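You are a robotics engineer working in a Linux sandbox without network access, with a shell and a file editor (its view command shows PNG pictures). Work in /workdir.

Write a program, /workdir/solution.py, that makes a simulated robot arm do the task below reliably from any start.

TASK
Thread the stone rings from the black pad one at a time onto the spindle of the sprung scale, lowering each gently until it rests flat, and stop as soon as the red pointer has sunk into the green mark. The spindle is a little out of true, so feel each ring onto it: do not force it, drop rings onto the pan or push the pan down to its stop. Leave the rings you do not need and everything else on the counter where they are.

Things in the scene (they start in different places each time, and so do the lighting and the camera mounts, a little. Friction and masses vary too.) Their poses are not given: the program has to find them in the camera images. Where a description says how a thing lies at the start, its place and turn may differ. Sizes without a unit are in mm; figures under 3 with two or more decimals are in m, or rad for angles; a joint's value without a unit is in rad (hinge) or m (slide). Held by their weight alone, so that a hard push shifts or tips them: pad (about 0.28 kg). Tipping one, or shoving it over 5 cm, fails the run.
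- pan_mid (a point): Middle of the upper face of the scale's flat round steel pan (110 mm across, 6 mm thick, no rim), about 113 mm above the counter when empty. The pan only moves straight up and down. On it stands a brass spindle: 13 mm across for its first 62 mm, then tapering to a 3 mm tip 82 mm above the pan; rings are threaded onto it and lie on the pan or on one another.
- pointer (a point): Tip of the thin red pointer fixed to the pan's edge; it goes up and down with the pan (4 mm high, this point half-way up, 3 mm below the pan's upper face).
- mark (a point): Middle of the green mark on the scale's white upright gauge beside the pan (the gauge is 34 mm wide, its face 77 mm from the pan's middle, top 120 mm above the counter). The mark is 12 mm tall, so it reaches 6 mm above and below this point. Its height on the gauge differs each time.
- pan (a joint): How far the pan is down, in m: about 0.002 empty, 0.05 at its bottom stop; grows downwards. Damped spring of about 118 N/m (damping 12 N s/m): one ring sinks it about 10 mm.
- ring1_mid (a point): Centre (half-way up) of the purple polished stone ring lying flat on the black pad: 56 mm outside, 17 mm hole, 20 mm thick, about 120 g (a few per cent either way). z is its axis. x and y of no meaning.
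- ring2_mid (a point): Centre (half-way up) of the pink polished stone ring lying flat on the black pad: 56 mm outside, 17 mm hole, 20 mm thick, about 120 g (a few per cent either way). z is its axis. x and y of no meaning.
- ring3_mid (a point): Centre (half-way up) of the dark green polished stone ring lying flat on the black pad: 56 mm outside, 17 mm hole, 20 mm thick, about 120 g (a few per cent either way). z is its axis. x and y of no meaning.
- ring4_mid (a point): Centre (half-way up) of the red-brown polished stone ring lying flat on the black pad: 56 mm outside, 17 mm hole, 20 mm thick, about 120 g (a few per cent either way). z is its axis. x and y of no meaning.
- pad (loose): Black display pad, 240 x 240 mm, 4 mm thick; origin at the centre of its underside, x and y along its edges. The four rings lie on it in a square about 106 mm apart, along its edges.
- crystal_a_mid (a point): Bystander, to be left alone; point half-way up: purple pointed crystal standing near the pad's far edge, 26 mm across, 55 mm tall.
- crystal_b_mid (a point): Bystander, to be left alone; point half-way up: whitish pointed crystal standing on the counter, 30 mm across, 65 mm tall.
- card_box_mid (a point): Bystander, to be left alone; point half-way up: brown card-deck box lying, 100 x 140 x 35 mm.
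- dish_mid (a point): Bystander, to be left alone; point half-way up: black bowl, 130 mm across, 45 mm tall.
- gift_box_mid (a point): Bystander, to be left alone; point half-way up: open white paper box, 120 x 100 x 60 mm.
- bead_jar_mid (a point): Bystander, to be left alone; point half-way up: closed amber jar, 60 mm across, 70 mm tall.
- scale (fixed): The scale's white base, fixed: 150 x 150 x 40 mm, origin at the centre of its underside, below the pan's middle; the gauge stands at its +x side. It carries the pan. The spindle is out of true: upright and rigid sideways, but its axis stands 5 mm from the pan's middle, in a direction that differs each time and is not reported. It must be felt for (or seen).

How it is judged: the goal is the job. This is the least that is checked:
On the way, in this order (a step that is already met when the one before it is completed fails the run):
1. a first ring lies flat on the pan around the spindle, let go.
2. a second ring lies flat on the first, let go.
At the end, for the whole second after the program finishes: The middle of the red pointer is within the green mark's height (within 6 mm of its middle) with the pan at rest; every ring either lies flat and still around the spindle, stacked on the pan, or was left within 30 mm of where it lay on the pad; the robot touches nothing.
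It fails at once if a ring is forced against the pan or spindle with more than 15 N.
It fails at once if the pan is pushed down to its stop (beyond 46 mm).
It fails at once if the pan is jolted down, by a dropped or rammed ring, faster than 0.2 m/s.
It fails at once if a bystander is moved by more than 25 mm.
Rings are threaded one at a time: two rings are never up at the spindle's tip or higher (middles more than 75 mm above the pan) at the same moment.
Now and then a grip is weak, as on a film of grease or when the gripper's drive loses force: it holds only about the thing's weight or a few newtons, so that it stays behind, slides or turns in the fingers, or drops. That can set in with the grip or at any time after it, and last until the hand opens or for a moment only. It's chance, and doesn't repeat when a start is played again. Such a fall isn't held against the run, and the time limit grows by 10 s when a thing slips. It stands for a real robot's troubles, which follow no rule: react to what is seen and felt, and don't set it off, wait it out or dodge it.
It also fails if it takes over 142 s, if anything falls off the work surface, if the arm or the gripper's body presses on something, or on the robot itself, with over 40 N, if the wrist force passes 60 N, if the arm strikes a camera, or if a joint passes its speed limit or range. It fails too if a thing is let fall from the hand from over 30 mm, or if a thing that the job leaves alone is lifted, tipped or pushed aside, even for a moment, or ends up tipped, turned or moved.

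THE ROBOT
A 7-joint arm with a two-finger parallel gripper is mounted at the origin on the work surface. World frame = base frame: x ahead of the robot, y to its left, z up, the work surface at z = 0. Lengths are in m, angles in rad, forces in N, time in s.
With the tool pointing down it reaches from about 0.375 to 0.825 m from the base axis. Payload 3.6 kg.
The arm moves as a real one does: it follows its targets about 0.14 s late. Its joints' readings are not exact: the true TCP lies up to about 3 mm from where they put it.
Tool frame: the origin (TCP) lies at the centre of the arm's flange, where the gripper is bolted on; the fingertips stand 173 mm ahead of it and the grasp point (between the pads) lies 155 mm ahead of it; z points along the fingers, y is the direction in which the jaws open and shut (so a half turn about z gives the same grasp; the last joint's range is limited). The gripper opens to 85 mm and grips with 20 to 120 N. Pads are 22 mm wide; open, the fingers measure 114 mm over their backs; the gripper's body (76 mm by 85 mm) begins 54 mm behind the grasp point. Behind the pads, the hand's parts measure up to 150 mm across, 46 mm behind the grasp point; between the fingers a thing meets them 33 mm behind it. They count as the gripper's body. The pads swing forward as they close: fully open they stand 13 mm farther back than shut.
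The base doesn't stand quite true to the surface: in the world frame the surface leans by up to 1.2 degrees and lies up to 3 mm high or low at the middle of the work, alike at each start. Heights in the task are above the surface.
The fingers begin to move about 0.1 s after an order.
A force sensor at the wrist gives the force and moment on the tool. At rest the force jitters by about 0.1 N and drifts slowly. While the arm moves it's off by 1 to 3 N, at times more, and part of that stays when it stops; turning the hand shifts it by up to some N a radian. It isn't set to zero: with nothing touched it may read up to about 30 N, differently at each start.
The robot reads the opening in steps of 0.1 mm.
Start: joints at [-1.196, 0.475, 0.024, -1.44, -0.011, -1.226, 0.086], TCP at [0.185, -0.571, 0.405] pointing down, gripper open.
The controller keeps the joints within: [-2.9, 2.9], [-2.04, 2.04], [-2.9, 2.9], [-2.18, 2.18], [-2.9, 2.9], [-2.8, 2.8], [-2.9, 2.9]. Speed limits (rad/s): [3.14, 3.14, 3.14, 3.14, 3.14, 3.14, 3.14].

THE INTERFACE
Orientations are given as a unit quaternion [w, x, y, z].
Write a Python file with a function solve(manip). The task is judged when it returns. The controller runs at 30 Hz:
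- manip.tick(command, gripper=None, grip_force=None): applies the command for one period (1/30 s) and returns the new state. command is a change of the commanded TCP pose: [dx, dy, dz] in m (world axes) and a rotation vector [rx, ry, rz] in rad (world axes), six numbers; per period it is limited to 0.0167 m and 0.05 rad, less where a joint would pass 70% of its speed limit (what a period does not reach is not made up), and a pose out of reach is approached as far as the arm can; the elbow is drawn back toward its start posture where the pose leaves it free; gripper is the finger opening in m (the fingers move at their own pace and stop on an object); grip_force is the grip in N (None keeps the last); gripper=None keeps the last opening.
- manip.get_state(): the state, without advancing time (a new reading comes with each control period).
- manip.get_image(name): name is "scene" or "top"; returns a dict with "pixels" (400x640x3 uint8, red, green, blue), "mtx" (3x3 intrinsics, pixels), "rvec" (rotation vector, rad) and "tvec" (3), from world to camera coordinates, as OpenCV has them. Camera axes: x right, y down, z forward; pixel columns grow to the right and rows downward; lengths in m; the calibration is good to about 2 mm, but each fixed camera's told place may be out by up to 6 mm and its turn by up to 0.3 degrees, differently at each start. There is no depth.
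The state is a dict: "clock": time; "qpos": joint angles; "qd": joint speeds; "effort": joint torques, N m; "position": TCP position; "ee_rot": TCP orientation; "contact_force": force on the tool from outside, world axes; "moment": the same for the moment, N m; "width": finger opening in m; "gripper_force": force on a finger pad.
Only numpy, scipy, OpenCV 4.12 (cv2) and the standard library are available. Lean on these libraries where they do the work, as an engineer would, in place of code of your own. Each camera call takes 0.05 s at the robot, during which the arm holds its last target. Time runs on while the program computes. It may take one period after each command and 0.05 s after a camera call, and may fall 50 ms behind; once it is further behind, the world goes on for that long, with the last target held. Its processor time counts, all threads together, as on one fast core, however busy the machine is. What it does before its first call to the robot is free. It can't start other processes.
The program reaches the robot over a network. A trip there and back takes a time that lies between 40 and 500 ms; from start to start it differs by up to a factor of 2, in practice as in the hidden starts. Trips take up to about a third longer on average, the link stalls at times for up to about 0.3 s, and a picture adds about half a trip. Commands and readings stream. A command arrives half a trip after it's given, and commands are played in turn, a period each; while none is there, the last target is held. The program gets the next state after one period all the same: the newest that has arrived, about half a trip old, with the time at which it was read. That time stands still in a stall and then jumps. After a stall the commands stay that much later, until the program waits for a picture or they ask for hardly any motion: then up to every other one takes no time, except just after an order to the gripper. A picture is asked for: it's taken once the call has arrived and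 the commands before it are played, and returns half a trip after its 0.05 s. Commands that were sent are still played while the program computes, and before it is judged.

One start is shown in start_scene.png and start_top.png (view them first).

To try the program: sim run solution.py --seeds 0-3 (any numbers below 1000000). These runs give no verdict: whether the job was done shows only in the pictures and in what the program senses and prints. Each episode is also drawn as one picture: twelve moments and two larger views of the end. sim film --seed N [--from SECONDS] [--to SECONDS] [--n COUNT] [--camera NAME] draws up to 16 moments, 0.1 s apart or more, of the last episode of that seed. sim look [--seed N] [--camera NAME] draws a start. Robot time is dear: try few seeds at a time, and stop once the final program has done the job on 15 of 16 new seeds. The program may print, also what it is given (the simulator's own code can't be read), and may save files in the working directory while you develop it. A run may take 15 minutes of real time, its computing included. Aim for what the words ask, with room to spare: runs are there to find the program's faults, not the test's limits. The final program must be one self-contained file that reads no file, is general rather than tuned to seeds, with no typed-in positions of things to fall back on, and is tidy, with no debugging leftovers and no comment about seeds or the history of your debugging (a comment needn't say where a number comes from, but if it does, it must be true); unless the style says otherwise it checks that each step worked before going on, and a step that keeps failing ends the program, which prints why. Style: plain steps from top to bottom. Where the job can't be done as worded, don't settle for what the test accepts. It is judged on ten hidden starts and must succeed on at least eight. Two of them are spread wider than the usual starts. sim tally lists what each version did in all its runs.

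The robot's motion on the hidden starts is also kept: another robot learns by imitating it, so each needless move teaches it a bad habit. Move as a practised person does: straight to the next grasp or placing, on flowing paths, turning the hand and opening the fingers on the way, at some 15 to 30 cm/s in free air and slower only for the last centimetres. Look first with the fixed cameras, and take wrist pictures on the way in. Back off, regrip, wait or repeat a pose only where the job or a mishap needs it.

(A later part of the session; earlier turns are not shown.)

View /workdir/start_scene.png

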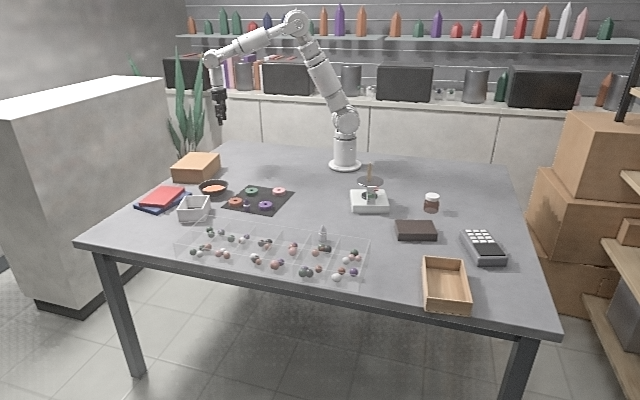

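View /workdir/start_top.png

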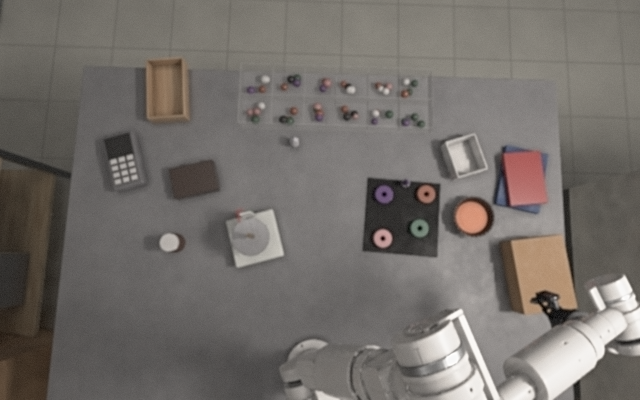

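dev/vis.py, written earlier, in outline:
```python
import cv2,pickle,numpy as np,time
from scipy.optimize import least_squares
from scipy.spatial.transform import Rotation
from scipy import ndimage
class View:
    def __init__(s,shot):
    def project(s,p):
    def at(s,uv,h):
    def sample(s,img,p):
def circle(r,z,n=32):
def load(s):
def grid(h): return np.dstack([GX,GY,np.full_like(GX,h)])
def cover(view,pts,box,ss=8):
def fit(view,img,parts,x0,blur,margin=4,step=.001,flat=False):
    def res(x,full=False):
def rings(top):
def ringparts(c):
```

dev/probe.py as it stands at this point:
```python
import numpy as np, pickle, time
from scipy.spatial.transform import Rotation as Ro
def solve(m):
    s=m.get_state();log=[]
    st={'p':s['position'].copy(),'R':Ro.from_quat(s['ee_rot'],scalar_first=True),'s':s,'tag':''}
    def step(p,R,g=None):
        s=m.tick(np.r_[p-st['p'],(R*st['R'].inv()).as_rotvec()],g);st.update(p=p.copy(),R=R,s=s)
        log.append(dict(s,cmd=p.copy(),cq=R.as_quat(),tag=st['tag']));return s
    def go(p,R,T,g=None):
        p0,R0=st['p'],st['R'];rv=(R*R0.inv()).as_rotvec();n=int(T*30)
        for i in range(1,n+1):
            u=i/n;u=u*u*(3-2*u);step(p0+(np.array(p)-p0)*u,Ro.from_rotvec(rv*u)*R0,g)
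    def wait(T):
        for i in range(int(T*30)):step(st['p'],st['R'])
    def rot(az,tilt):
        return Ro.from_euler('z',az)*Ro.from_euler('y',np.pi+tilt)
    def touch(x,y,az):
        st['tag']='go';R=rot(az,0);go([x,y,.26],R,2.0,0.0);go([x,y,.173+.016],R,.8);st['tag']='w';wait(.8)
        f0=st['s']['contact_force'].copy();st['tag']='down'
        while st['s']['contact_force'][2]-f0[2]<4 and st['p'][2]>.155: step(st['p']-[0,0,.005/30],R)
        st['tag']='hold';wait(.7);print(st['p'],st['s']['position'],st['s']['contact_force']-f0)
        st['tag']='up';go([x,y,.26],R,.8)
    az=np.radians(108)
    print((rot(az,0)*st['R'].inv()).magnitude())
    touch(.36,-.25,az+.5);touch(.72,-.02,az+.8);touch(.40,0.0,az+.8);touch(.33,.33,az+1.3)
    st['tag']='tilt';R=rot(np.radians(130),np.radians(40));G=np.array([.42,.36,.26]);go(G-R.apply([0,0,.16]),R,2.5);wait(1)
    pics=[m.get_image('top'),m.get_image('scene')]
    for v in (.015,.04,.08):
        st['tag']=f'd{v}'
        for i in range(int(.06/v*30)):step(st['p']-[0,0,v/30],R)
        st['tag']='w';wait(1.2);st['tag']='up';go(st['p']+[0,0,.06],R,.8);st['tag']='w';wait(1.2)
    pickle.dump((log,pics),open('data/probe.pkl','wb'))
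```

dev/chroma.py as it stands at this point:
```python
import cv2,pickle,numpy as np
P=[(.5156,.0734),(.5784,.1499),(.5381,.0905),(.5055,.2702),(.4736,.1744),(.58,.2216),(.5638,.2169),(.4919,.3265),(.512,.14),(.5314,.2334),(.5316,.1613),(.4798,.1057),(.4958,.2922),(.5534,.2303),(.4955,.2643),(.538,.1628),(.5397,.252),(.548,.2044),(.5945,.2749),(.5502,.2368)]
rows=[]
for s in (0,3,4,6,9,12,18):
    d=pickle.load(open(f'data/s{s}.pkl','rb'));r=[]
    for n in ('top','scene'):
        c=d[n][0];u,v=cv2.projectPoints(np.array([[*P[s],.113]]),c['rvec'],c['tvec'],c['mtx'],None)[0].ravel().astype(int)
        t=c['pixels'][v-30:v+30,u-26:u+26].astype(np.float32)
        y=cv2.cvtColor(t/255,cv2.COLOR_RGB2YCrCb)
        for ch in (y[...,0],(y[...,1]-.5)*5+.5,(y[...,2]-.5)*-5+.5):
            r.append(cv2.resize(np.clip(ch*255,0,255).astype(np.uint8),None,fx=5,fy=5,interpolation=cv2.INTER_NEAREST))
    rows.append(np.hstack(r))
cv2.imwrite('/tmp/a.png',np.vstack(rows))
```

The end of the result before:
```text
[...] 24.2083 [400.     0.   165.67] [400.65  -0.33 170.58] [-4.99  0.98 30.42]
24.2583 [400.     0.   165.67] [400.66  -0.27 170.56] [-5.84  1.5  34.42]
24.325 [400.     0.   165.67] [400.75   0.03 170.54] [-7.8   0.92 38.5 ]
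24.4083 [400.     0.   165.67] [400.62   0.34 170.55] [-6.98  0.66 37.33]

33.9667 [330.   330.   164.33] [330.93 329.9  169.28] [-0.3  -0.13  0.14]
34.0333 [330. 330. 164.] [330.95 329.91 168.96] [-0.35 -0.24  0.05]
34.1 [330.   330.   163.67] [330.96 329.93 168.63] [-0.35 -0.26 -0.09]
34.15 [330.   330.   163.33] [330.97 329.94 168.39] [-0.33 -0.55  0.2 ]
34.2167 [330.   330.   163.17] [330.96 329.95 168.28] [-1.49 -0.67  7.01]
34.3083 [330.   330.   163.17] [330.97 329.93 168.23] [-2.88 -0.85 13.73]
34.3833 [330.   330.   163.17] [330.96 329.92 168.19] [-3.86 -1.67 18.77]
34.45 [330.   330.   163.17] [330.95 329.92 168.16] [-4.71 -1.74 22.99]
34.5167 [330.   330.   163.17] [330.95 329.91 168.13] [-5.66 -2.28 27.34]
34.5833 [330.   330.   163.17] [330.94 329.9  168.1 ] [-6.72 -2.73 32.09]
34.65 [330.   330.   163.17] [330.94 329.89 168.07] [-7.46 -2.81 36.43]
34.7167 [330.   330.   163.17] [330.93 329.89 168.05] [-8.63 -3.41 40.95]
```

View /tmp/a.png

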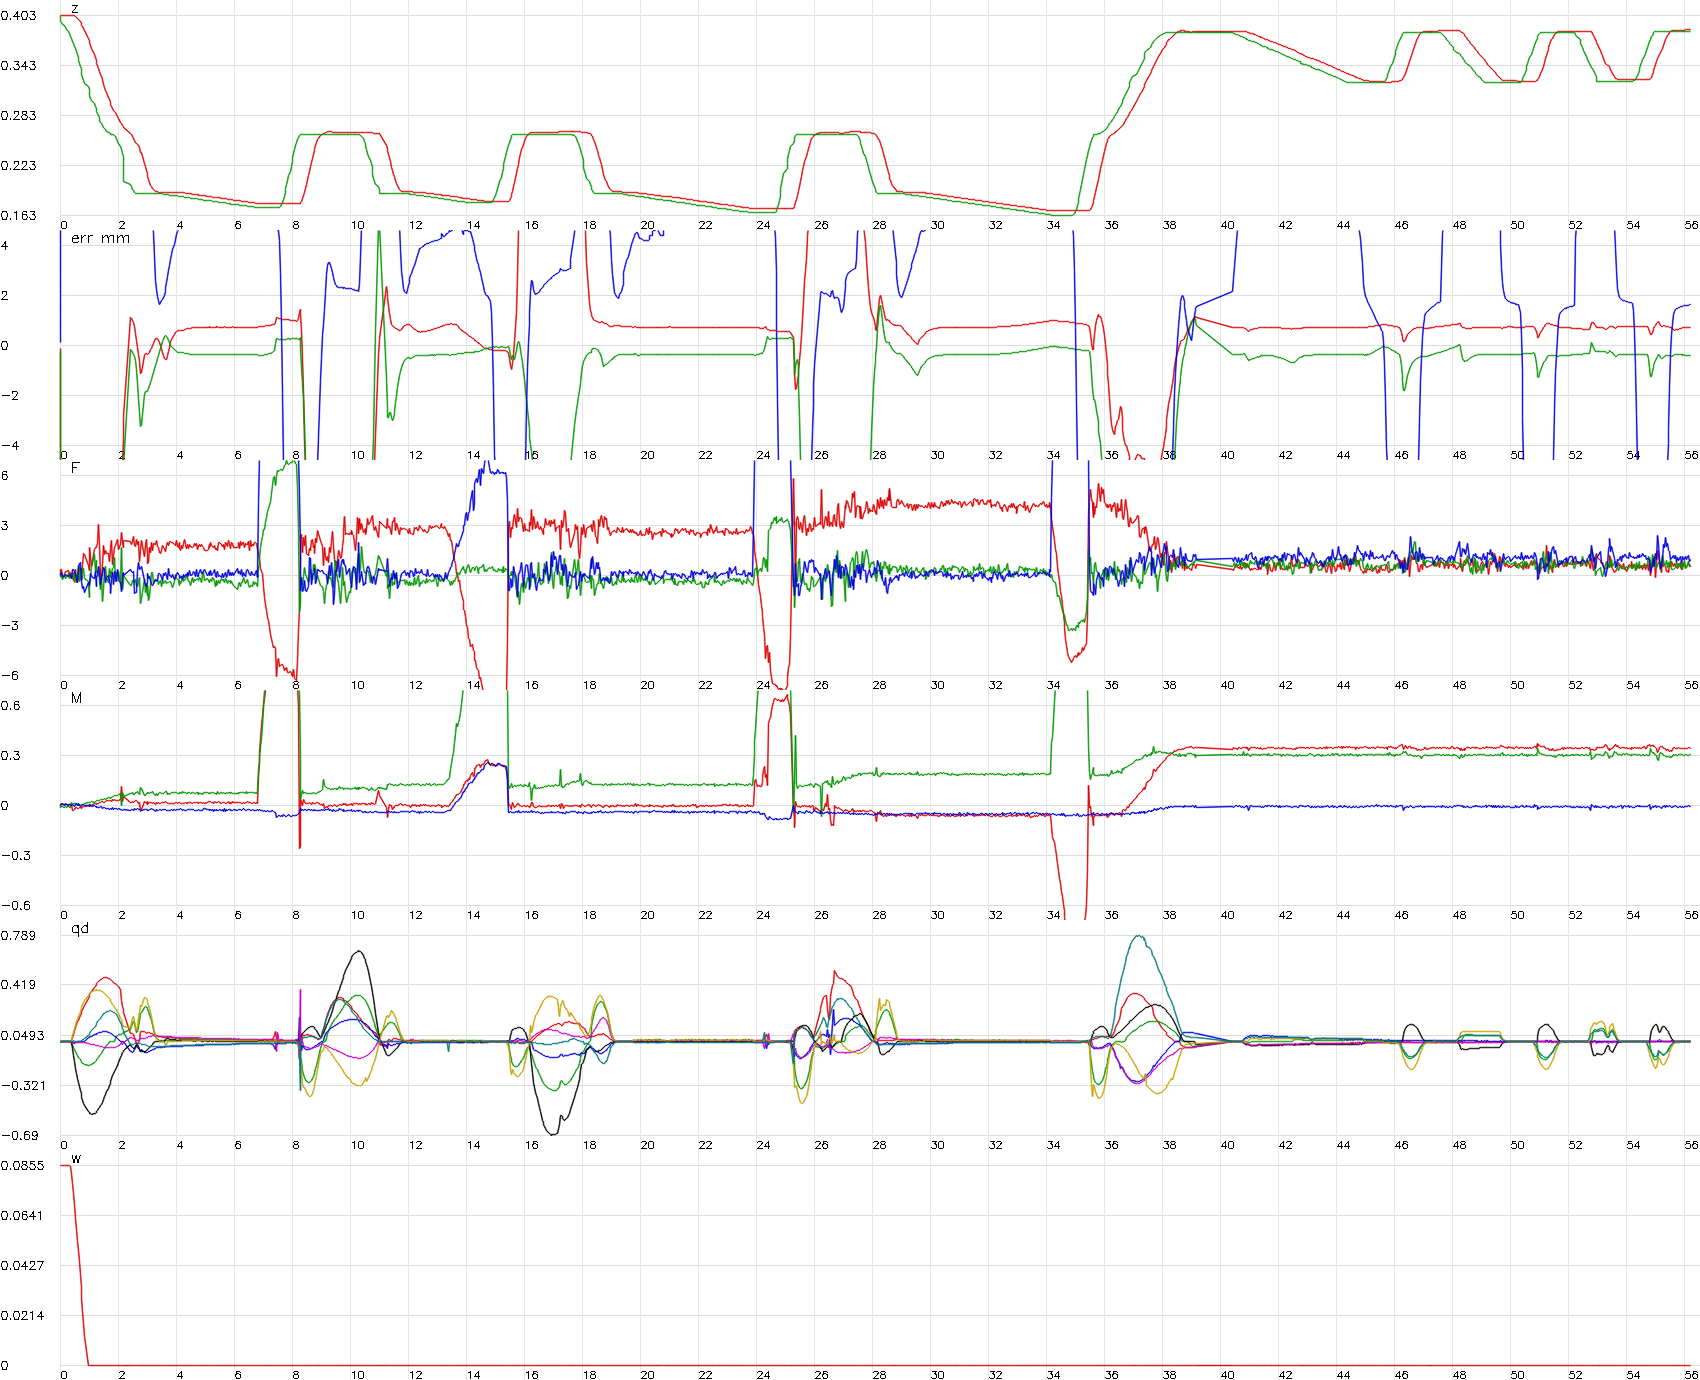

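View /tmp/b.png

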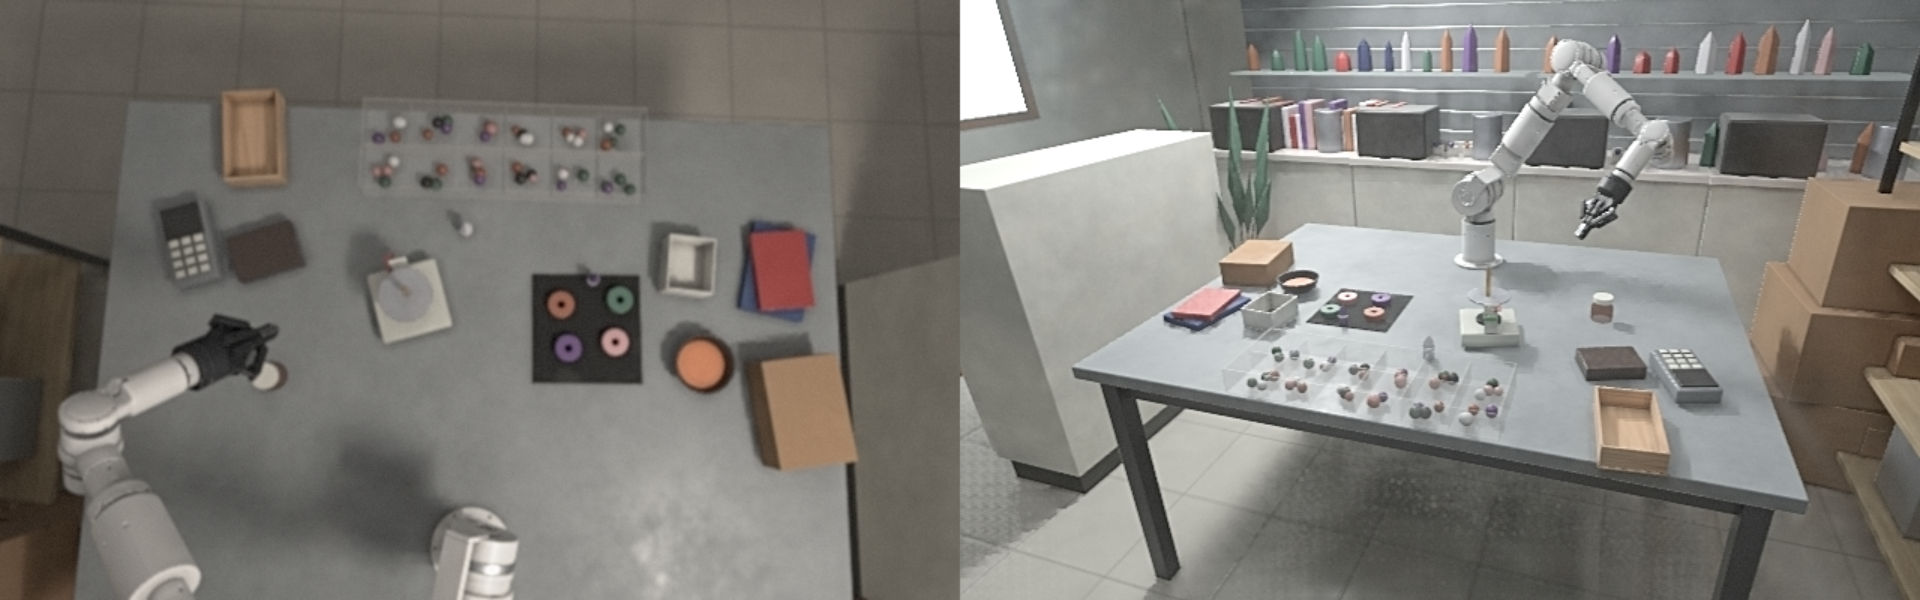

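```bash
cd /workdir; cat > dev/kin.py <<'E'
import pickle,numpy as np
from scipy.spatial.transform import Rotation as Ro
from scipy.optimize import least_squares
def fk(q,x,sg):
    R=Ro.identity(len(q));p=np.zeros((len(q),3));ax='zyzyzyz'
    off=[[0,0,0],[0,0,x[0]],[0,0,0],[x[4],0,x[1]],[x[5],0,0],[x[6],x[8],x[2]],[x[7],x[9],x[3]]]
    for i in range(7):
        p=p+R.apply(off[i]);R=R*Ro.from_euler(ax[i],(sg[i]*q[:,i])[:,None])
    return p,R
if __name__=='__main__':
    log,_=pickle.load(open('data/probe.pkl','rb'));log=log[::20];q=np.array([l['qpos'] for l in log]);P=np.array([l['position'] for l in log]);Q=Ro.from_quat([l['ee_rot'] for l in log],scalar_first=True)
    import itertools
    for s in itertools.product((1,-1),repeat=2):
        sg=[1,1,s[0],-1,s[1],-1,1]
        r=least_squares(lambda x:(fk(q,x,sg)[0]-P).ravel(),[.3,.43,.43,.15,0,0,0,0,0,0]);print(sg,r.cost,r.x.round(4),(fk(q,r.x,sg)[1].inv()*Q).as_rotvec()[[0,40,-1]].round(2))
    np.set_printoptions(precision=3,suppress=True,linewidth=200);print(q[::6])
E
python3 dev/kin.py
cat > dev/t2.py <<'E'
import sys;sys.path.insert(0,'dev')
import vis
from vis import *
vis.LEAN=Rotation.from_rotvec([-.0082,.003,0]);vis.ORG=np.array([0,0,-.0009])
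from scipy.optimize import minimize
np.set_printoptions(precision=1,suppress=True,linewidth=200)
def Rz(a):return Rotation.from_euler('z',a).as_matrix()
def edge(top,pts,nrm):
    a=ndimage.map_coordinates(top.luma,top.project(pts+nrm*.002).T[::-1],order=1);b=ndimage.map_coordinates(top.luma,top.project(pts-nrm*.002).T[::-1],order=1)
    return np.sqrt(np.abs(a-b)+1).mean()
u=np.linspace(-.068,.068,30);sq=np.vstack([np.c_[np.full(30,.075),u,np.full(30,.04)]@Rz(k*np.pi/2).T for k in range(4)]);sn=np.vstack([np.tile([1,0,0],(30,1))@Rz(k*np.pi/2).T for k in range(4)])
res=[];acc=0;acc2=0;acc3=0
for s in range(20):
    top,sc=load(s)
    sp,e,_=fit(top,top.chroma[...,1],lambda x:[SP+[*x,.113]],P0[s],1.9,5)
    f=lambda c:-edge(top,circle(.055,.112,90)+[*c,0],circle(1,0,90))
    c=min((minimize(f,sp+d,method='Nelder-Mead',options=dict(initial_simplex=sp+d+np.array([[0,0],[.002,0],[0,.002]]),xatol=1e-5)) for d in circle(.005,0,6)[:,:2]),key=lambda r:r.fun).x
    ya=np.radians(np.arange(-45,45,.5));yaw=ya[np.argmax([edge(top,sq@Rz(a).T+[*c,0],sn@Rz(a).T) for a in ya])]
    print(s,'off',(sp-c)*1e3,round(np.linalg.norm(sp-c)*1e3,1),np.degrees(yaw));res.append([*c,yaw,*sp])
    X,Y=np.meshgrid(np.arange(.1,.04,-.0002),np.arange(.04,-.04,-.0002),indexing='ij')
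    acc=acc+top.sample(top.rgb.astype(np.float32),np.dstack([X,Y,np.full_like(X,.111)])@Rz(yaw).T+[*c,0])
np.save('/tmp/pose.npy',res)
im=acc/20;im=(im-70)*2
for v in range(0,400,50):im[:,v]=0;im[v%300]=0
cv2.imwrite('/tmp/a.png',cv2.resize(np.clip(im,0,255).astype(np.uint8)[...,::-1],None,fx=2,fy=2))
E
python3 dev/t2.py
```

View /tmp/a.png

```text
[1, 1, 1, -1, 1, -1, 1] 0.0017346500545013723 [ 0.2723  0.5229  0.4036  0.1874  0.005   0.0523 -0.0547  0.0335 -0.6879
  0.6426] [[ 0.   -0.    3.14]
 [ 0.   -0.    3.14]
 [ 0.    0.    3.14]]
[1, 1, 1, -1, -1, -1, 1] 0.011819375698430713 [ 0.2471  0.5471  0.4833  0.1008  0.0707  0.2568 -0.2833  0.1711  1.0255
 -1.0719] [[-0.   -0.02  3.14]
 [-0.09 -0.16 -2.98]
 [-1.21  0.75  2.52]]
[1, 1, -1, -1, 1, -1, 1] 0.3133807776454345 [-0.2665  0.8368  0.2122  0.2972 -0.2366 -0.2049  0.0052  0.0485 -1.5194
  1.4336] [[ 0.    0.04  3.09]
 [ 0.13  0.13 -2.75]
 [ 0.32  0.23 -2.67]]
[1, 1, -1, -1, -1, -1, 1] 0.2831656907333293 [-0.388   0.892   0.3593  0.0574 -0.0621  0.1986 -0.4592  0.3714  0.4041
 -0.4814] [[ 0.    0.01  3.09]
 [ 0.01  0.01 -2.6 ]
 [ 1.32 -0.81 -2.42]]
[[-1.2    0.476  0.026 -1.444 -0.008 -1.224  0.084]
 [-0.496  0.506 -0.006 -2.108 -0.003 -0.528  0.258]
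 [-0.429  0.554 -0.09  -2.09   0.081 -0.5    0.175]
 [-0.013  0.894  0.092 -1.255 -0.092 -0.996  0.552]
 [-0.006  0.845  0.083 -1.224 -0.077 -1.076  0.541]
 [ 0.229  0.493 -0.145 -2.167  0.136 -0.491  0.438]
 [ 0.233  0.541 -0.153 -2.17   0.173 -0.443  0.402]
 [ 0.892  0.41  -0.031 -1.991  0.012 -0.743  0.824]
 [ 0.939  0.577 -0.074 -2.016  0.069 -0.553  0.774]
 [ 0.959  0.508 -0.106 -1.989  0.079 -0.656  0.765]
 [ 1.381  0.615 -0.428 -1.553 -0.44  -1.28   2.055]
 [ 1.312  0.642 -0.314 -1.638 -0.505 -1.195  2.171]
 [ 1.29   0.6   -0.278 -1.618 -0.524 -1.253  2.159]
 [ 1.283  0.575 -0.268 -1.598 -0.529 -1.289  2.144]]
0 off [2.9 4.6] 5.4 -28.500000000000004
1 off [ 0.6 -3.7] 3.8 8.5
2 off [-3.8  1.1] 3.9 -23.0
3 off [-1.9 -5.2] 5.5 4.5
4 off [-3.3 -3.1] 4.5 -24.000000000000004
5 off [-5.2  2.7] 5.9 -12.5
6 off [ 2.6 -3.6] 4.4 -7.499999999999999
7 off [-0.5  8.3] 8.3 -16.0
8 off [ 5.6 -2. ] 6.0 16.0
9 off [-1.3 -1.4] 1.9 16.0
10 off [-2.2  6.7] 7.0 -20.5
11 off [-2.8 -1.3] 3.1 -27.5
12 off [-3.1 -1. ] 3.3 -18.0
13 off [-3.9  1.5] 4.2 -14.0
14 off [0.5 6.5] 6.6 21.0
15 off [-0.6 -6.2] 6.2 -26.5
16 off [-2.   4.1] 4.6 -8.5
17 off [5.2 4.6] 7.0 -7.499999999999999
18 off [5.4 0.2] 5.4 -24.000000000000004
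19 off [6.6 1. ] 6.7 -25.0
```

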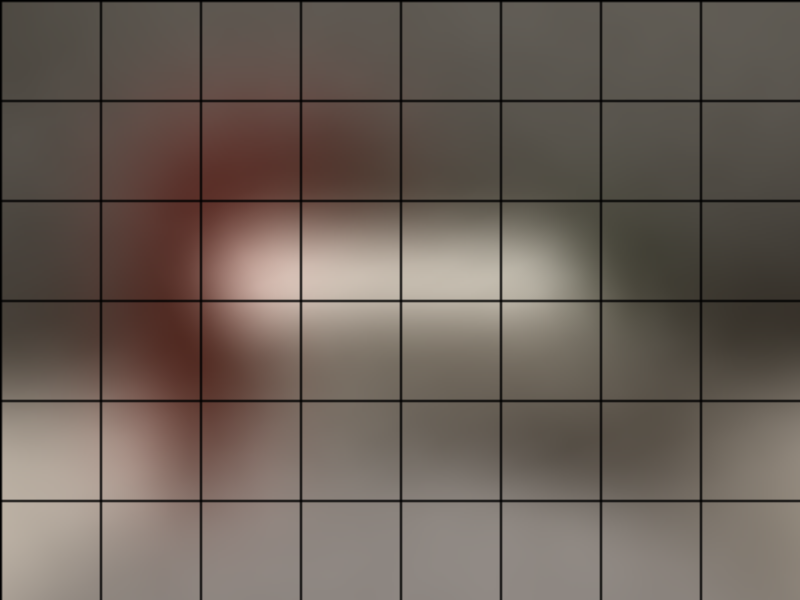

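```bash
cd /workdir; cat > dev/kin.py <<'E'
import pickle,numpy as np
from scipy.spatial.transform import Rotation as Ro
from scipy.optimize import least_squares
sg=[1,1,1,-1,1,-1,1];ax='zyzyzyz'
def fk(q,x,full=False):
    q=np.atleast_2d(q);R=Ro.identity(len(q));p=np.zeros((len(q),3));J=[]
    off=x.reshape(8,3)
    for i in range(7):
        p=p+R.apply(off[i]);J.append((p[0],sg[i]*R.apply([0,1,0] if ax[i]=='y' else [0,0,1])[0]));R=R*Ro.from_euler(ax[i],(sg[i]*q[:,i])[:,None])
    p=p+R.apply(off[7]);R=R*Ro.from_euler('z',np.pi)
    return (p,R,J) if full else (p,R)
if __name__=='__main__':
    np.set_printoptions(precision=4,suppress=True,linewidth=200)
    log,_=pickle.load(open('data/probe.pkl','rb'));log=log[::10];q=np.array([l['qpos'] for l in log]);P=np.array([l['position'] for l in log]);Q=Ro.from_quat([l['ee_rot'] for l in log],scalar_first=True)
    x0=np.zeros((8,3));x0[1,2]=.3;x0[3,2]=.43;x0[5,2]=.43;x0[7,2]=.14;x0=x0.ravel()
    r=least_squares(lambda x:np.r_[(fk(q,x)[0]-P).ravel(),(x-x0)*1e-3],x0);print(r.cost,r.x.reshape(8,3),np.abs((fk(q,r.x)[1].inv()*Q).as_rotvec()).max());np.save('data/kin.npy',r.x)
E
python3 dev/kin.py
cat > dev/t3.py <<'E'
import sys;sys.path.insert(0,'dev')
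import vis
from vis import *
import itertools
vis.LEAN=Rotation.from_rotvec([-.0082,.003,0]);vis.ORG=np.array([0,0,-.0009])
np.set_printoptions(precision=1,suppress=True,linewidth=200)
def Rz(a):return Rotation.from_euler('z',a).as_matrix()
def box(x,y,z):return np.array(list(itertools.product(x,y,z)))
pose=np.load('/tmp/pose.npy');ims=[];acc=0
for s in range(20):
    top,sc=load(s);c=np.r_[pose[s,:2],0];R=Rz(pose[s,2]);sp=pose[s,3:]
    b,e2,_=fit(sc,sc.chroma[...,1],lambda x:[SP+[sp[0],x[0],x[1]]],[sp[1],.113],1.8,4)
    c=c+[0,b[0]-sp[1],b[1]-.113]
    def parts(x):
        o=c+[0,x[0],0]
        return [box([.081,.084],[.003,.022],[x[1]-.002,x[1]+.002])@R.T+o,box([.055,.084],[.019,.022],[x[1]-.002,x[1]+.002])@R.T+o,box([.077,.078],[-.017,.017],[x[2]-.006,x[2]+.006])@R.T+o]
    img=sc.chroma[...,0]
    x,e,(co,mod,dat)=fit(sc,img,parts,[0,.11,.085],1.8,4)
    print(s,x*1e3,round((x[1]-x[2])*1e3,1),round(e,2),co[:3,0])
    Y,Z=np.meshgrid(np.arange(-.04,.04,.0004),np.arange(.135,.035,-.0004))
    ims.append(sc.sample(sc.rgb,np.dstack([np.full_like(Y,.077),Y,Z])@R.T+c+[0,x[0],x[1]-.11])[...,::-1].copy())
    for z in (x[2]+.006,x[2]-.006,x[1]):cv2.line(ims[-1],(0,int((.135-z+x[1]-.11)/.0004)),(30,int((.135-z+x[1]-.11)/.0004)),(255,0,0))
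g=lambda L,n:np.vstack([np.hstack(L[i:i+n]) for i in range(0,len(L),n)])
ims.append(np.mean(ims,0).astype(np.uint8))
cv2.imwrite('/tmp/a.png',g(ims,7))
E
python3 dev/t3.py
```

View /tmp/a.png

```text
4.79208939318183e-09 [[ 0.      0.     -0.0261]
 [ 0.      0.0354  0.2739]
 [ 0.      0.0354  0.0293]
 [ 0.     -0.0304  0.4593]
 [ 0.     -0.0304 -0.017 ]
 [-0.     -0.0279  0.413 ]
 [-0.     -0.0279  0.0015]
 [ 0.     -0.      0.1415]] 0.0004085781862492336
0 [  0.7 110.2  87.3] 23.0 0.5 [25.5 30.1 -7. ]
1 [ -1.5 111.1  82.9] 28.3 0.67 [ 29.5  55.5 -12.6]
2 [  0.7 112.3  81.9] 30.4 0.75 [ 32.2  39.3 -12.6]
3 [ -3.3 111.3  88.6] 22.7 0.7 [ 26.6  64.5 -23.6]
4 [ -0.5 105.9  85.2] 20.7 0.65 [22.  21.2 -7.7]
5 [  3.3 115.2  86.6] 28.6 0.76 [ 24.4  54.9 -13.7]
6 [  1.5 106.2  82.4] 23.8 0.64 [21.5 43.7 -7. ]
7 [  2.3 113.5  81. ] 32.5 0.7 [ 38.4  55.3 -17.7]
8 [ -1.6 109.4  83.3] 26.2 0.49 [ 21.2  32.8 -12.6]
9 [ -4.5 108.9  90.8] 18.1 0.33 [10.  25.5 -8.2]
10 [  2.4 116.4  89.8] 26.6 0.59 [30.1 28.7 -5.6]
11 [  0.3 108.1  75. ] 33.1 0.41 [ 21.4  17.9 -11. ]
12 [ -0.5 114.2  89.8] 24.4 0.72 [ 21.4  33.3 -15. ]
13 [  1.  113.2  86.6] 26.7 0.59 [ 38.7  64.9 -10.5]
14 [  0.8 108.2  89.1] 19.0 0.56 [ 22.3  40.9 -14.7]
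15 [ -2.4 112.   90.9] 21.1 0.78 [ 37.4  34.3 -15.3]
16 [ -0.3 111.1  90.8] 20.3 0.74 [ 32.8  55.6 -12.5]
17 [  0.6 110.4  81.6] 28.8 0.63 [ 29.7  52.4 -13.5]
18 [ -0.5 106.5  82.4] 24.1 0.5 [22.4 16.7 -7.2]
19 [  0.1 111.5  91.1] 20.3 0.89 [ 27.8  36.2 -13.8]
```

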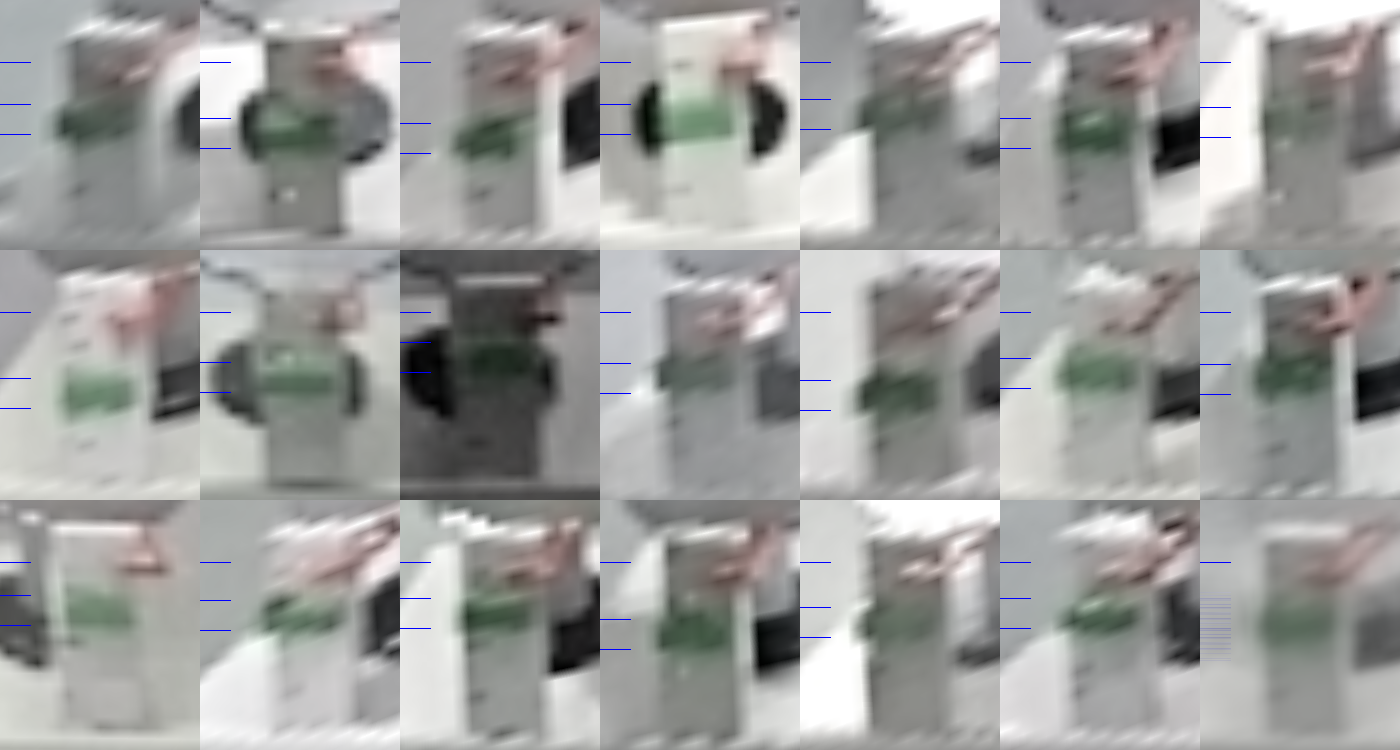

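```bash
cd /workdir; cat > dev/t4.py <<'E'
import sys;sys.path.insert(0,'dev')
import vis
from vis import *
import itertools
from scipy.optimize import minimize
vis.LEAN=Rotation.from_rotvec([-.0082,.003,0]);vis.ORG=np.array([0,0,-.0009])
np.set_printoptions(precision=1,suppress=True,linewidth=200)
def Rz(a):return Rotation.from_euler('z',a).as_matrix()
def box(x,y,z):return np.array(list(itertools.product(x,y,z)))
def edge(v,curves):
    tot=0
    for pts in curves:
        uv=v.project(pts);t=np.gradient(uv,axis=0);n=t[:,::-1]*[1,-1]/np.linalg.norm(t,axis=1)[:,None]*.6
        a,b=[ndimage.map_coordinates(v.sp,(uv+k*n).T[::-1],order=3,prefilter=False) for k in (1,-1)]
        tot+=np.sqrt(np.abs(a-b)+4).sum()
    return tot
cor=np.array([[1,1],[-1,1],[-1,-1],[1,-1],[1,1]])*.075
base=[np.linspace([*cor[i],.04],[*cor[i+1],.04],44)[2:-2] for i in range(4)]
gauge=[np.linspace([.077,y,.045],[.077,y,.118],20) for y in (-.017,.017)]
pose=np.load('/tmp/pose.npy');ims=[];out=[];big=[]
for s in range(20):
    top,sc=load(s);sc.sp=ndimage.spline_filter(sc.luma);c=np.r_[pose[s,:2],0];R=Rz(pose[s,2]);sp=pose[s,3:]
    b,e2,_=fit(sc,sc.chroma[...,1],lambda x:[SP+[sp[0],x[0],x[1]]],[sp[1],.113],1.8,4)
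    c=c+[0,b[0]-sp[1],b[1]-.113]
    f=lambda x:-edge(sc,[k@Rz(pose[s,2]+x[2]*5).T+c+[0,x[0],x[1]] for k in base+gauge])
    x0=min(([y,z,0] for y in np.arange(-4,5,2)*1e-3 for z in np.arange(-8,9,2)*1e-3),key=f)
    x=minimize(f,x0,method='Nelder-Mead',options=dict(initial_simplex=x0+np.r_[[[0,0,0]],np.eye(3)*.001],xatol=2e-5)).x
    c=c+[0,x[0],x[1]];R=Rz(pose[s,2]+x[2]*5)
    az=np.arctan2(*(sc.eye-c)[1::-1]);a=np.linspace(-1.5,1.5,40)
    arc=lambda a,z:np.c_[.055*np.cos(a+az),.055*np.sin(a+az),np.full(len(a),z)]
    g=lambda p:-edge(sc,[arc(a+np.pi,p[1])+c+[0,p[0],0],arc(a,p[1]-.006)+c+[0,p[0],0]])
    p0=min(([0,z] for z in np.arange(109,117,.5)*1e-3),key=g);p=minimize(g,p0,method='Nelder-Mead',options=dict(initial_simplex=p0+np.r_[[[0,0]],np.eye(2)*.001],xatol=2e-5)).x
    def parts(x):
        return [box([.081,.084],[.003,.022],[.108,.112])@R.T+c,box([.055,.084],[.019,.022],[.108,.112])@R.T+c,box([.077,.0775],[-.017,.012],[x[0]-.006,x[0]+.006])@R.T+c]
    m,e,(co,mod,dat)=fit(sc,sc.chroma[...,0],parts,[.085],1.8,4)
    zs=np.arange(-5,5,.1)*1e-3+m[0]
    ml=zs[np.argmax([edge(sc,[np.linspace([.077,-.01,z+d],[.077,.01,z+d],12)@R.T+c for d in (-.006,.006)]) for z in zs])]
    print(s,'dyaw',np.degrees(x[2]*5).round(1),'pan',p*1e3,'mark',110-m*1e3,round(110-ml*1e3,1),round(e,2));out.append([110-m[0]*1e3,110-ml*1e3,p[1]*1e3])
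    Y,Z=np.meshgrid(np.arange(-.04,.04,.0004),np.arange(.135,.035,-.0004))
    ims.append(sc.sample(sc.rgb,np.dstack([np.full_like(Y,.077),Y,Z])@R.T+c)[...,::-1].copy())
    big.append(sc.sample(sc.rgb,np.dstack([np.full_like(Y,.077),Y,Z+m[0]-.085])@R.T+c)[...,::-1].copy())
out=np.array(out);print(np.sort(out[:,0]),np.sort(out[:,1]),out[:,2].mean(),out[:,2].std())
g=lambda L,n:np.vstack([np.hstack(L[i:i+n]) for i in range(0,len(L),n)])
A=[cv2.resize(np.clip((np.mean(L,0)-70)*1.7,0,255).astype(np.uint8),None,fx=3,fy=3) for L in (ims,big)]
for im in A:
    for v in range(0,600,75):im[:,v+0]=0
    for v in np.arange(37.5,750,75).astype(int):im[v]=0
cv2.imwrite('/tmp/a.png',np.hstack(A))
E
python3 dev/t4.py
```

View /tmp/a.png

```text
0 dyaw 1.3 pan [ -1.3 114.1] mark [19.4] 22.4 0.71
1 dyaw -0.5 pan [ -2.  114.2] mark [27.8] 27.4 0.83
2 dyaw -0.1 pan [ -0.9 114.8] mark [26.3] 26.9 1.04
3 dyaw 0.1 pan [  0.2 116.3] mark [22.2] 23.9 0.86
4 dyaw 1.4 pan [ -3.3 115.5] mark [20.9] 20.9 0.75
5 dyaw -0.3 pan [ -1.2 113.6] mark [25.8] 29.0 0.92
6 dyaw 1.5 pan [ -0.1 115.5] mark [21.9] 23.5 0.75
7 dyaw 0.8 pan [ -0.4 116.5] mark [29.] 30.1 1.35
8 dyaw 0.0 pan [  2.3 116.1] mark [23.3] 25.6 0.57
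9 dyaw -1.0 pan [  1.2 116. ] mark [16.7] 17.5 0.35
10 dyaw 0.7 pan [ -1.6 114.6] mark [21.] 20.4 0.97
11 dyaw 0.0 pan [ -3.8 117.7] mark [31.4] 30.3 0.5
12 dyaw 0.7 pan [ -1.5 112.5] mark [23.3] 23.6 0.85
13 dyaw 0.2 pan [ -0.3 116.1] mark [20.2] 21.3 1.52
14 dyaw 0.3 pan [  3.3 113.5] mark [20.7] 21.1 0.74
15 dyaw 0.3 pan [ -0.  116.5] mark [17.1] 20.0 1.29
16 dyaw 0.5 pan [ -0.6 115.9] mark [17.6] 19.6 1.09
17 dyaw 0.4 pan [ -1.4 115.4] mark [24.6] 24.2 1.32
18 dyaw 0.6 pan [ -2.4 116.7] mark [22.2] 21.0 0.65
19 dyaw 1.8 pan [ -1.  115.7] mark [16.6] 21.0 1.28
[16.6 16.7 17.1 17.6 19.4 20.2 20.7 20.9 21.  21.9 22.2 22.2 23.3 23.3 24.6 25.8 26.3 27.8 29.  31.4] [17.5 19.6 20.  20.4 20.9 21.  21.  21.1 21.3 22.4 23.5 23.6 23.9 24.2 25.6 26.9 27.4 29.  30.1 30.3] 115.36846927986817 1.2477492671686636
```

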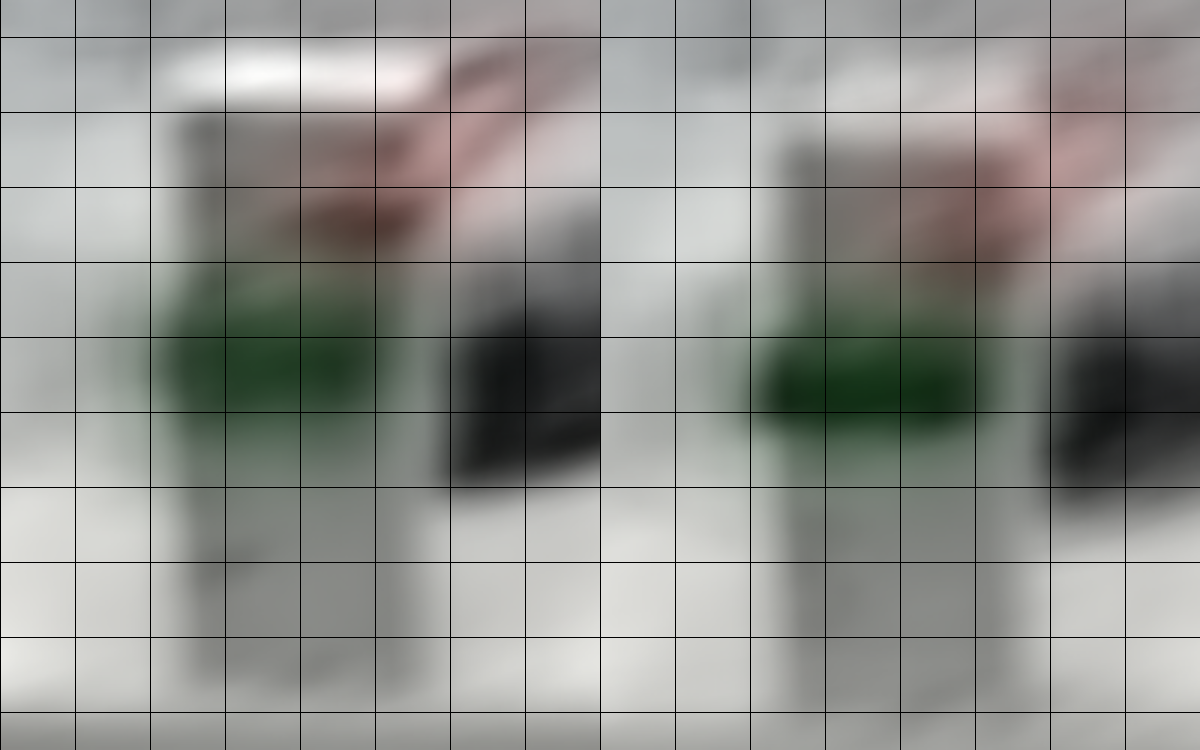

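```bash
cd /workdir; sim film --seed 7 --n 1 --camera scene; sim film --seed 3 --n 1 --camera top; python3 -c "
import cv2,glob,os
for f in sorted(glob.glob('pics/*'),key=os.path.getmtime)[-3:]:print(f,cv2.imread(f).shape)"
```

```text
picture: /workdir/pics/part_0_7.png
picture: /workdir/pics/part_1_3.png
pics/film_21_8.png (1125, 1200, 3)
pics/part_0_7.png (450, 1200, 3)
pics/part_1_3.png (450, 1200, 3)
```

```bash
cd /workdir; cat >> dev/t4.py <<'E'
E
sed -i 's/^    az=np.arctan2/    PO.append((c,R));az=np.arctan2/; s/^pose=np.load/PO=[];pose=np.load/' dev/t4.py; echo "pickle.dump(PO,open('/tmp/po.pkl','wb'))" >> dev/t4.py; python3 dev/t4.py >/dev/null
cat > dev/t5.py <<'E'
import sys;sys.path.insert(0,'dev')
import vis
from vis import *
import itertools
cv2.setNumThreads(1)
vis.LEAN=Rotation.from_rotvec([-.0082,.003,0]);vis.ORG=np.array([0,0,-.0009])
np.set_printoptions(precision=2,suppress=True,linewidth=200)
def box(x,y,z):return np.array(list(itertools.product(x,y,z)))*1e-3
PO=pickle.load(open('/tmp/po.pkl','rb'));V=[load(s)[1] for s in range(20)]
names='px pw py0 py1 mx my0 my1 gx gt cb s1 s2 a'.split();g0=np.array([83,3,3,21,79,-17,12,77,8,1.8,.5,1.2,.7]);gs=np.array([1,1,1,1,1,1,1,1,1,.1,.1,.1,.1])*.6
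def model(s,x,g,full=False):
    px,pw,py0,py1,mx,my0,my1,gx,gt,cb,s1,s2,a=g;dy,dz,zp,zm=x;sc=V[s];c,R=PO[s]
    P=[box([px+pw/2],[py0,py1+pw/2],[zp-2,zp+2]),box([px-pw/2,px+pw/2],[py0,py1+pw/2],[zp+2]),box([52,px+pw/2],[py1-pw/2,py1+pw/2],[zp+2]),box([52,px+pw/2],[py1-pw/2,py1+pw/2],[zp-2,zp+2]),
       box([mx],[my0,my1],[zm-6,zm+6]),box([gx,mx],[my0,my1],[zm-6,zm+6]),box([gx],[-17,17],[40,120]),box([gx-gt,gx],[-17,17],[120]),box([gx-gt,gx],[-17,17],[40,120])]
    lo=np.floor(sc.project(box([77],[0],[90])@R.T+c)[0]).astype(int)-[11,14];w,h=24,28;bx=(*lo,w,h)
    free=1;C=[]
    for p in P:
        u0,v0=lo;uv=(sc.project(p@R.T+c+[0,dy*1e-3,dz*1e-3])-lo+.5)*8-.5;m=np.zeros((h*8,w*8),np.uint8)
        cv2.fillConvexPoly(m,cv2.convexHull(np.round(uv*16).astype(np.int32)),255,cv2.LINE_8,4);m=m.astype(np.float32)/255
        C.append(cv2.resize(m*free,(w,h),interpolation=cv2.INTER_AREA));free=free*(1-m)
    cr=lambda im:im[lo[1]:lo[1]+h,lo[0]:lo[0]+w]
    B=lambda m,s:cv2.GaussianBlur(m,(13,13),s)
    A=np.column_stack([B(m,cb).ravel() for m in (C[0]+C[1],C[2]+C[3],C[4],C[5],C[6]+C[7]+C[8])]+[np.ones(w*h),cr(B(sc.luma,cb)).ravel()])
    d=cr(sc.chroma).reshape(-1,2);r1=A@np.linalg.lstsq(A,d,rcond=None)[0]-d
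    if not hasattr(sc,'mask'):
        sc.mask=(cover(sc,box([76],[-13,13],[60,123])@R.T+c,bx)>.5).ravel()
    S=lambda m:(1+a)*B(m,s1)-a*B(m,s2)
    A=np.column_stack([S(m).ravel() for m in (C[0],C[1]+C[2],C[4],C[5],C[6],C[7],C[8],1-sum(C))]+[np.repeat(np.arange(h),w)/h])[sc.mask];d=cr(sc.luma).ravel()[sc.mask]
    co=np.linalg.solve(A.T@A+1e-3*np.eye(9),A.T@(d-d.mean()));r2=A@co-d+d.mean()
    return r1.ravel()/.5/3*WC,r2/8*WL
def solve(s,x,g,it=5,free=(0,1,2,3)):
    x=x.copy();f=lambda x:np.concatenate(model(s,x,g)+(x[:2]/1.0,))
    for i in range(it):
        J=np.column_stack([(f(x+np.eye(4)[k]*.6)-f(x-np.eye(4)[k]*.6))/1.2 for k in free]);x[list(free)]-=np.clip(np.linalg.lstsq(J,f(x),rcond=None)[0],-2,2)
    return x
WC=WL=1
X=[np.array([0,0,110,110-m]) for m in (21,27.5,26.5,23,21,27,22.5,29.5,24.5,17,21,31,23.5,21,21,18.5,18.5,24.4,21.6,19)];g=g0.copy()
for it in range(10):
    X=[solve(s,X[s],g,2) for s in range(20)]
    f=lambda g:np.concatenate([np.concatenate(model(s,X[s],g)) for s in range(20)]+[(g-g0)/gs*.5])
    J=np.column_stack([(f(g+d)-f(g-d))/2 for d in np.diag(gs)]);r=f(g);g=g-np.clip(np.linalg.lstsq(J,r,rcond=None)[0],-1.5,1.5)*gs
    print(r@r,dict(zip(names,g.round(2).tolist())))
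X=np.array(X);WL=0;Xc=np.array([solve(s,X[s],g,4,(2,3)) for s in range(20)]);WL=1;WC=0;Xl=np.array([solve(s,X[s],g,4,(2,3)) for s in range(20)])
print(np.c_[np.arange(20),X,110-X[:,3],X[:,2]-X[:,3],Xc[:,2],110-Xc[:,3],Xl[:,2],110-Xl[:,3]])
print(np.sort(110-X[:,3]),np.sort(X[:,2]-X[:,3]),X[:,2].mean(),X[:,2].std(),sep='\n')
E
time python3 dev/t5.py
```

```text
Traceback (most recent call last):
  File "/workdir/dev/t5.py", line 39, in <module>
    X=[solve(s,X[s],g,2) for s in range(20)]
       ~~~~~^^^^^^^^^^^^
  File "/workdir/dev/t5.py", line 34, in solve
    J=np.column_stack([(f(x+np.eye(4)[k]*.6)-f(x-np.eye(4)[k]*.6))/1.2 for k in free]);x[list(free)]-=np.clip(np.linalg.lstsq(J,f(x),rcond=None)[0],-2,2)
                                                                                       ^^^^^^^^^^^^^^^^^^^^^^^^^^^^^^^^^^^^^^^^^^^^^^^^^^^^^^^^^^^^^^^^^^
numpy._core._exceptions._UFuncOutputCastingError: Cannot cast ufunc 'subtract' output from dtype('float64') to dtype('int64') with casting rule 'same_kind'

real	0m1.234s
user	0m1.512s
sys	0m0.299s
```

```bash
cd /workdir; sed -i 's/np.array(\[0,0,110,110-m\])/np.array([0,0,110.,110-m])/' dev/t5.py; time OMP_NUM_THREADS=1 python3 dev/t5.py
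```

```text
13860.84713593974 {'px': 83.21, 'pw': 3.9, 'py0': 3.17, 'py1': 20.1, 'mx': 79.4, 'my0': -17.24, 'my1': 12.2, 'gx': 76.34, 'gt': 8.05, 'cb': 1.89, 's1': 0.54, 's2': 1.11, 'a': 0.61}
13030.572295734015 {'px': 83.48, 'pw': 4.45, 'py0': 3.29, 'py1': 19.58, 'mx': 79.7, 'my0': -17.5, 'my1': 12.26, 'gx': 75.94, 'gt': 7.77, 'cb': 1.92, 's1': 0.58, 's2': 1.02, 'a': 0.59}
12771.172416354628 {'px': 83.76, 'pw': 4.88, 'py0': 3.27, 'py1': 19.3, 'mx': 80.0, 'my0': -17.36, 'my1': 12.06, 'gx': 75.76, 'gt': 7.47, 'cb': 1.93, 's1': 0.59, 's2': 1.1, 'a': 0.57}
12632.809678301111 {'px': 84.08, 'pw': 4.74, 'py0': 3.06, 'py1': 19.27, 'mx': 80.15, 'my0': -17.55, 'my1': 11.87, 'gx': 75.73, 'gt': 7.68, 'cb': 1.93, 's1': 0.6, 's2': 1.07, 'a': 0.62}
12584.063647290855 {'px': 84.55, 'pw': 3.97, 'py0': 3.15, 'py1': 19.16, 'mx': 80.39, 'my0': -17.54, 'my1': 11.68, 'gx': 75.6, 'gt': 7.4, 'cb': 1.93, 's1': 0.6, 's2': 1.09, 'a': 0.63}
12591.04706094336 {'px': 84.84, 'pw': 4.22, 'py0': 3.09, 'py1': 19.11, 'mx': 80.52, 'my0': -17.53, 'my1': 11.63, 'gx': 75.64, 'gt': 7.13, 'cb': 1.93, 's1': 0.6, 's2': 1.1, 'a': 0.62}
12560.507710308795 {'px': 85.0, 'pw': 4.3, 'py0': 2.99, 'py1': 19.07, 'mx': 80.55, 'my0': -17.54, 'my1': 11.53, 'gx': 75.56, 'gt': 7.36, 'cb': 1.93, 's1': 0.6, 's2': 1.1, 'a': 0.62}
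12550.853070027586 {'px': 85.14, 'pw': 4.16, 'py0': 3.03, 'py1': 19.11, 'mx': 80.7, 'my0': -17.58, 'my1': 11.52, 'gx': 75.66, 'gt': 7.12, 'cb': 1.93, 's1': 0.6, 's2': 1.11, 'a': 0.62}
12542.966972200224 {'px': 85.34, 'pw': 4.13, 'py0': 2.99, 'py1': 19.12, 'mx': 80.91, 'my0': -17.56, 'my1': 11.55, 'gx': 75.73, 'gt': 7.29, 'cb': 1.93, 's1': 0.6, 's2': 1.11, 'a': 0.61}
12553.187341753926 {'px': 85.55, 'pw': 4.13, 'py0': 3.07, 'py1': 19.17, 'mx': 80.99, 'my0': -17.63, 'my1': 11.58, 'gx': 75.63, 'gt': 7.2, 'cb': 1.93, 's1': 0.6, 's2': 1.11, 'a': 0.6}
[[  0.     0.77   0.71 109.85  88.73  21.27  21.12 110.68  19.53 109.89  21.43]
 [  1.    -1.19  -1.93 113.31  84.35  25.65  28.96 112.9   25.39 113.61  25.73]
 [  2.    -0.33   1.46 111.35  82.9   27.1   28.45 111.45  29.15 111.46  26.46]
 [  3.     0.05   0.96 110.38  87.05  22.95  23.34 113.28  20.93 110.13  22.9 ]
 [  4.    -2.88   0.86 108.89  88.71  21.29  20.19 109.05  19.37 109.01  21.53]
 [  5.    -0.35  -2.68 114.01  86.44  23.56  27.57 114.68  23.62 114.01  23.42]
 [  6.    -1.18  -1.64 113.35  91.64  18.36  21.71 112.54  18.6  113.62  18.34]
 [  7.    -0.42   1.08 112.25  80.48  29.52  31.77 112.92  29.01 110.36  29.62]
 [  8.     2.93  -0.41 115.29  87.25  22.75  28.04 119.37  24.23 115.28  22.68]
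 [  9.     2.6   -0.29 113.25  94.93  15.07  18.32 114.27  13.43 112.91  15.04]
 [ 10.    -2.23  -0.76 113.02  91.34  18.66  21.68 113.31  20.89 113.04  18.63]
 [ 11.    -1.78   0.9  108.92  78.46  31.54  30.45 110.37  33.57 108.39  31.37]
 [ 12.    -0.98  -0.02 110.72  88.31  21.69  22.41 111.86  19.7  110.74  22.13]
 [ 13.     0.5    0.72 113.28  90.58  19.42  22.7  113.6   20.68 113.25  19.  ]
 [ 14.     3.16  -0.74 113.85  90.56  19.44  23.29 114.35  20.52 114.07  19.19]
 [ 15.     0.08   1.67 111.5   91.1   18.9   20.41 112.52  19.32 109.35  18.98]
 [ 16.    -0.57  -1.51 114.02  94.28  15.72  19.74 115.23  12.36 113.8   15.74]
 [ 17.     0.9    2.06 111.94  84.75  25.25  27.19 114.37  23.46 110.5   25.27]
 [ 18.    -0.17   0.36 111.45  88.55  21.45  22.9  112.04  21.12 111.55  21.47]
 [ 19.    -0.56   0.28 112.71  91.45  18.55  21.27 114.57  15.39 112.25  18.86]]
[15.07 15.72 18.36 18.55 18.66 18.9  19.42 19.44 21.27 21.29 21.45 21.69 22.75 22.95 23.56 25.25 25.65 27.1  29.52 31.54]
[18.32 19.74 20.19 20.41 21.12 21.27 21.68 21.71 22.41 22.7  22.9  23.29 23.34 27.19 27.57 28.04 28.45 28.96 30.45 31.77]
112.1680193317986
1.7206003504925567

real	0m31.296s
user	0m31.054s
sys	0m0.228s
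```

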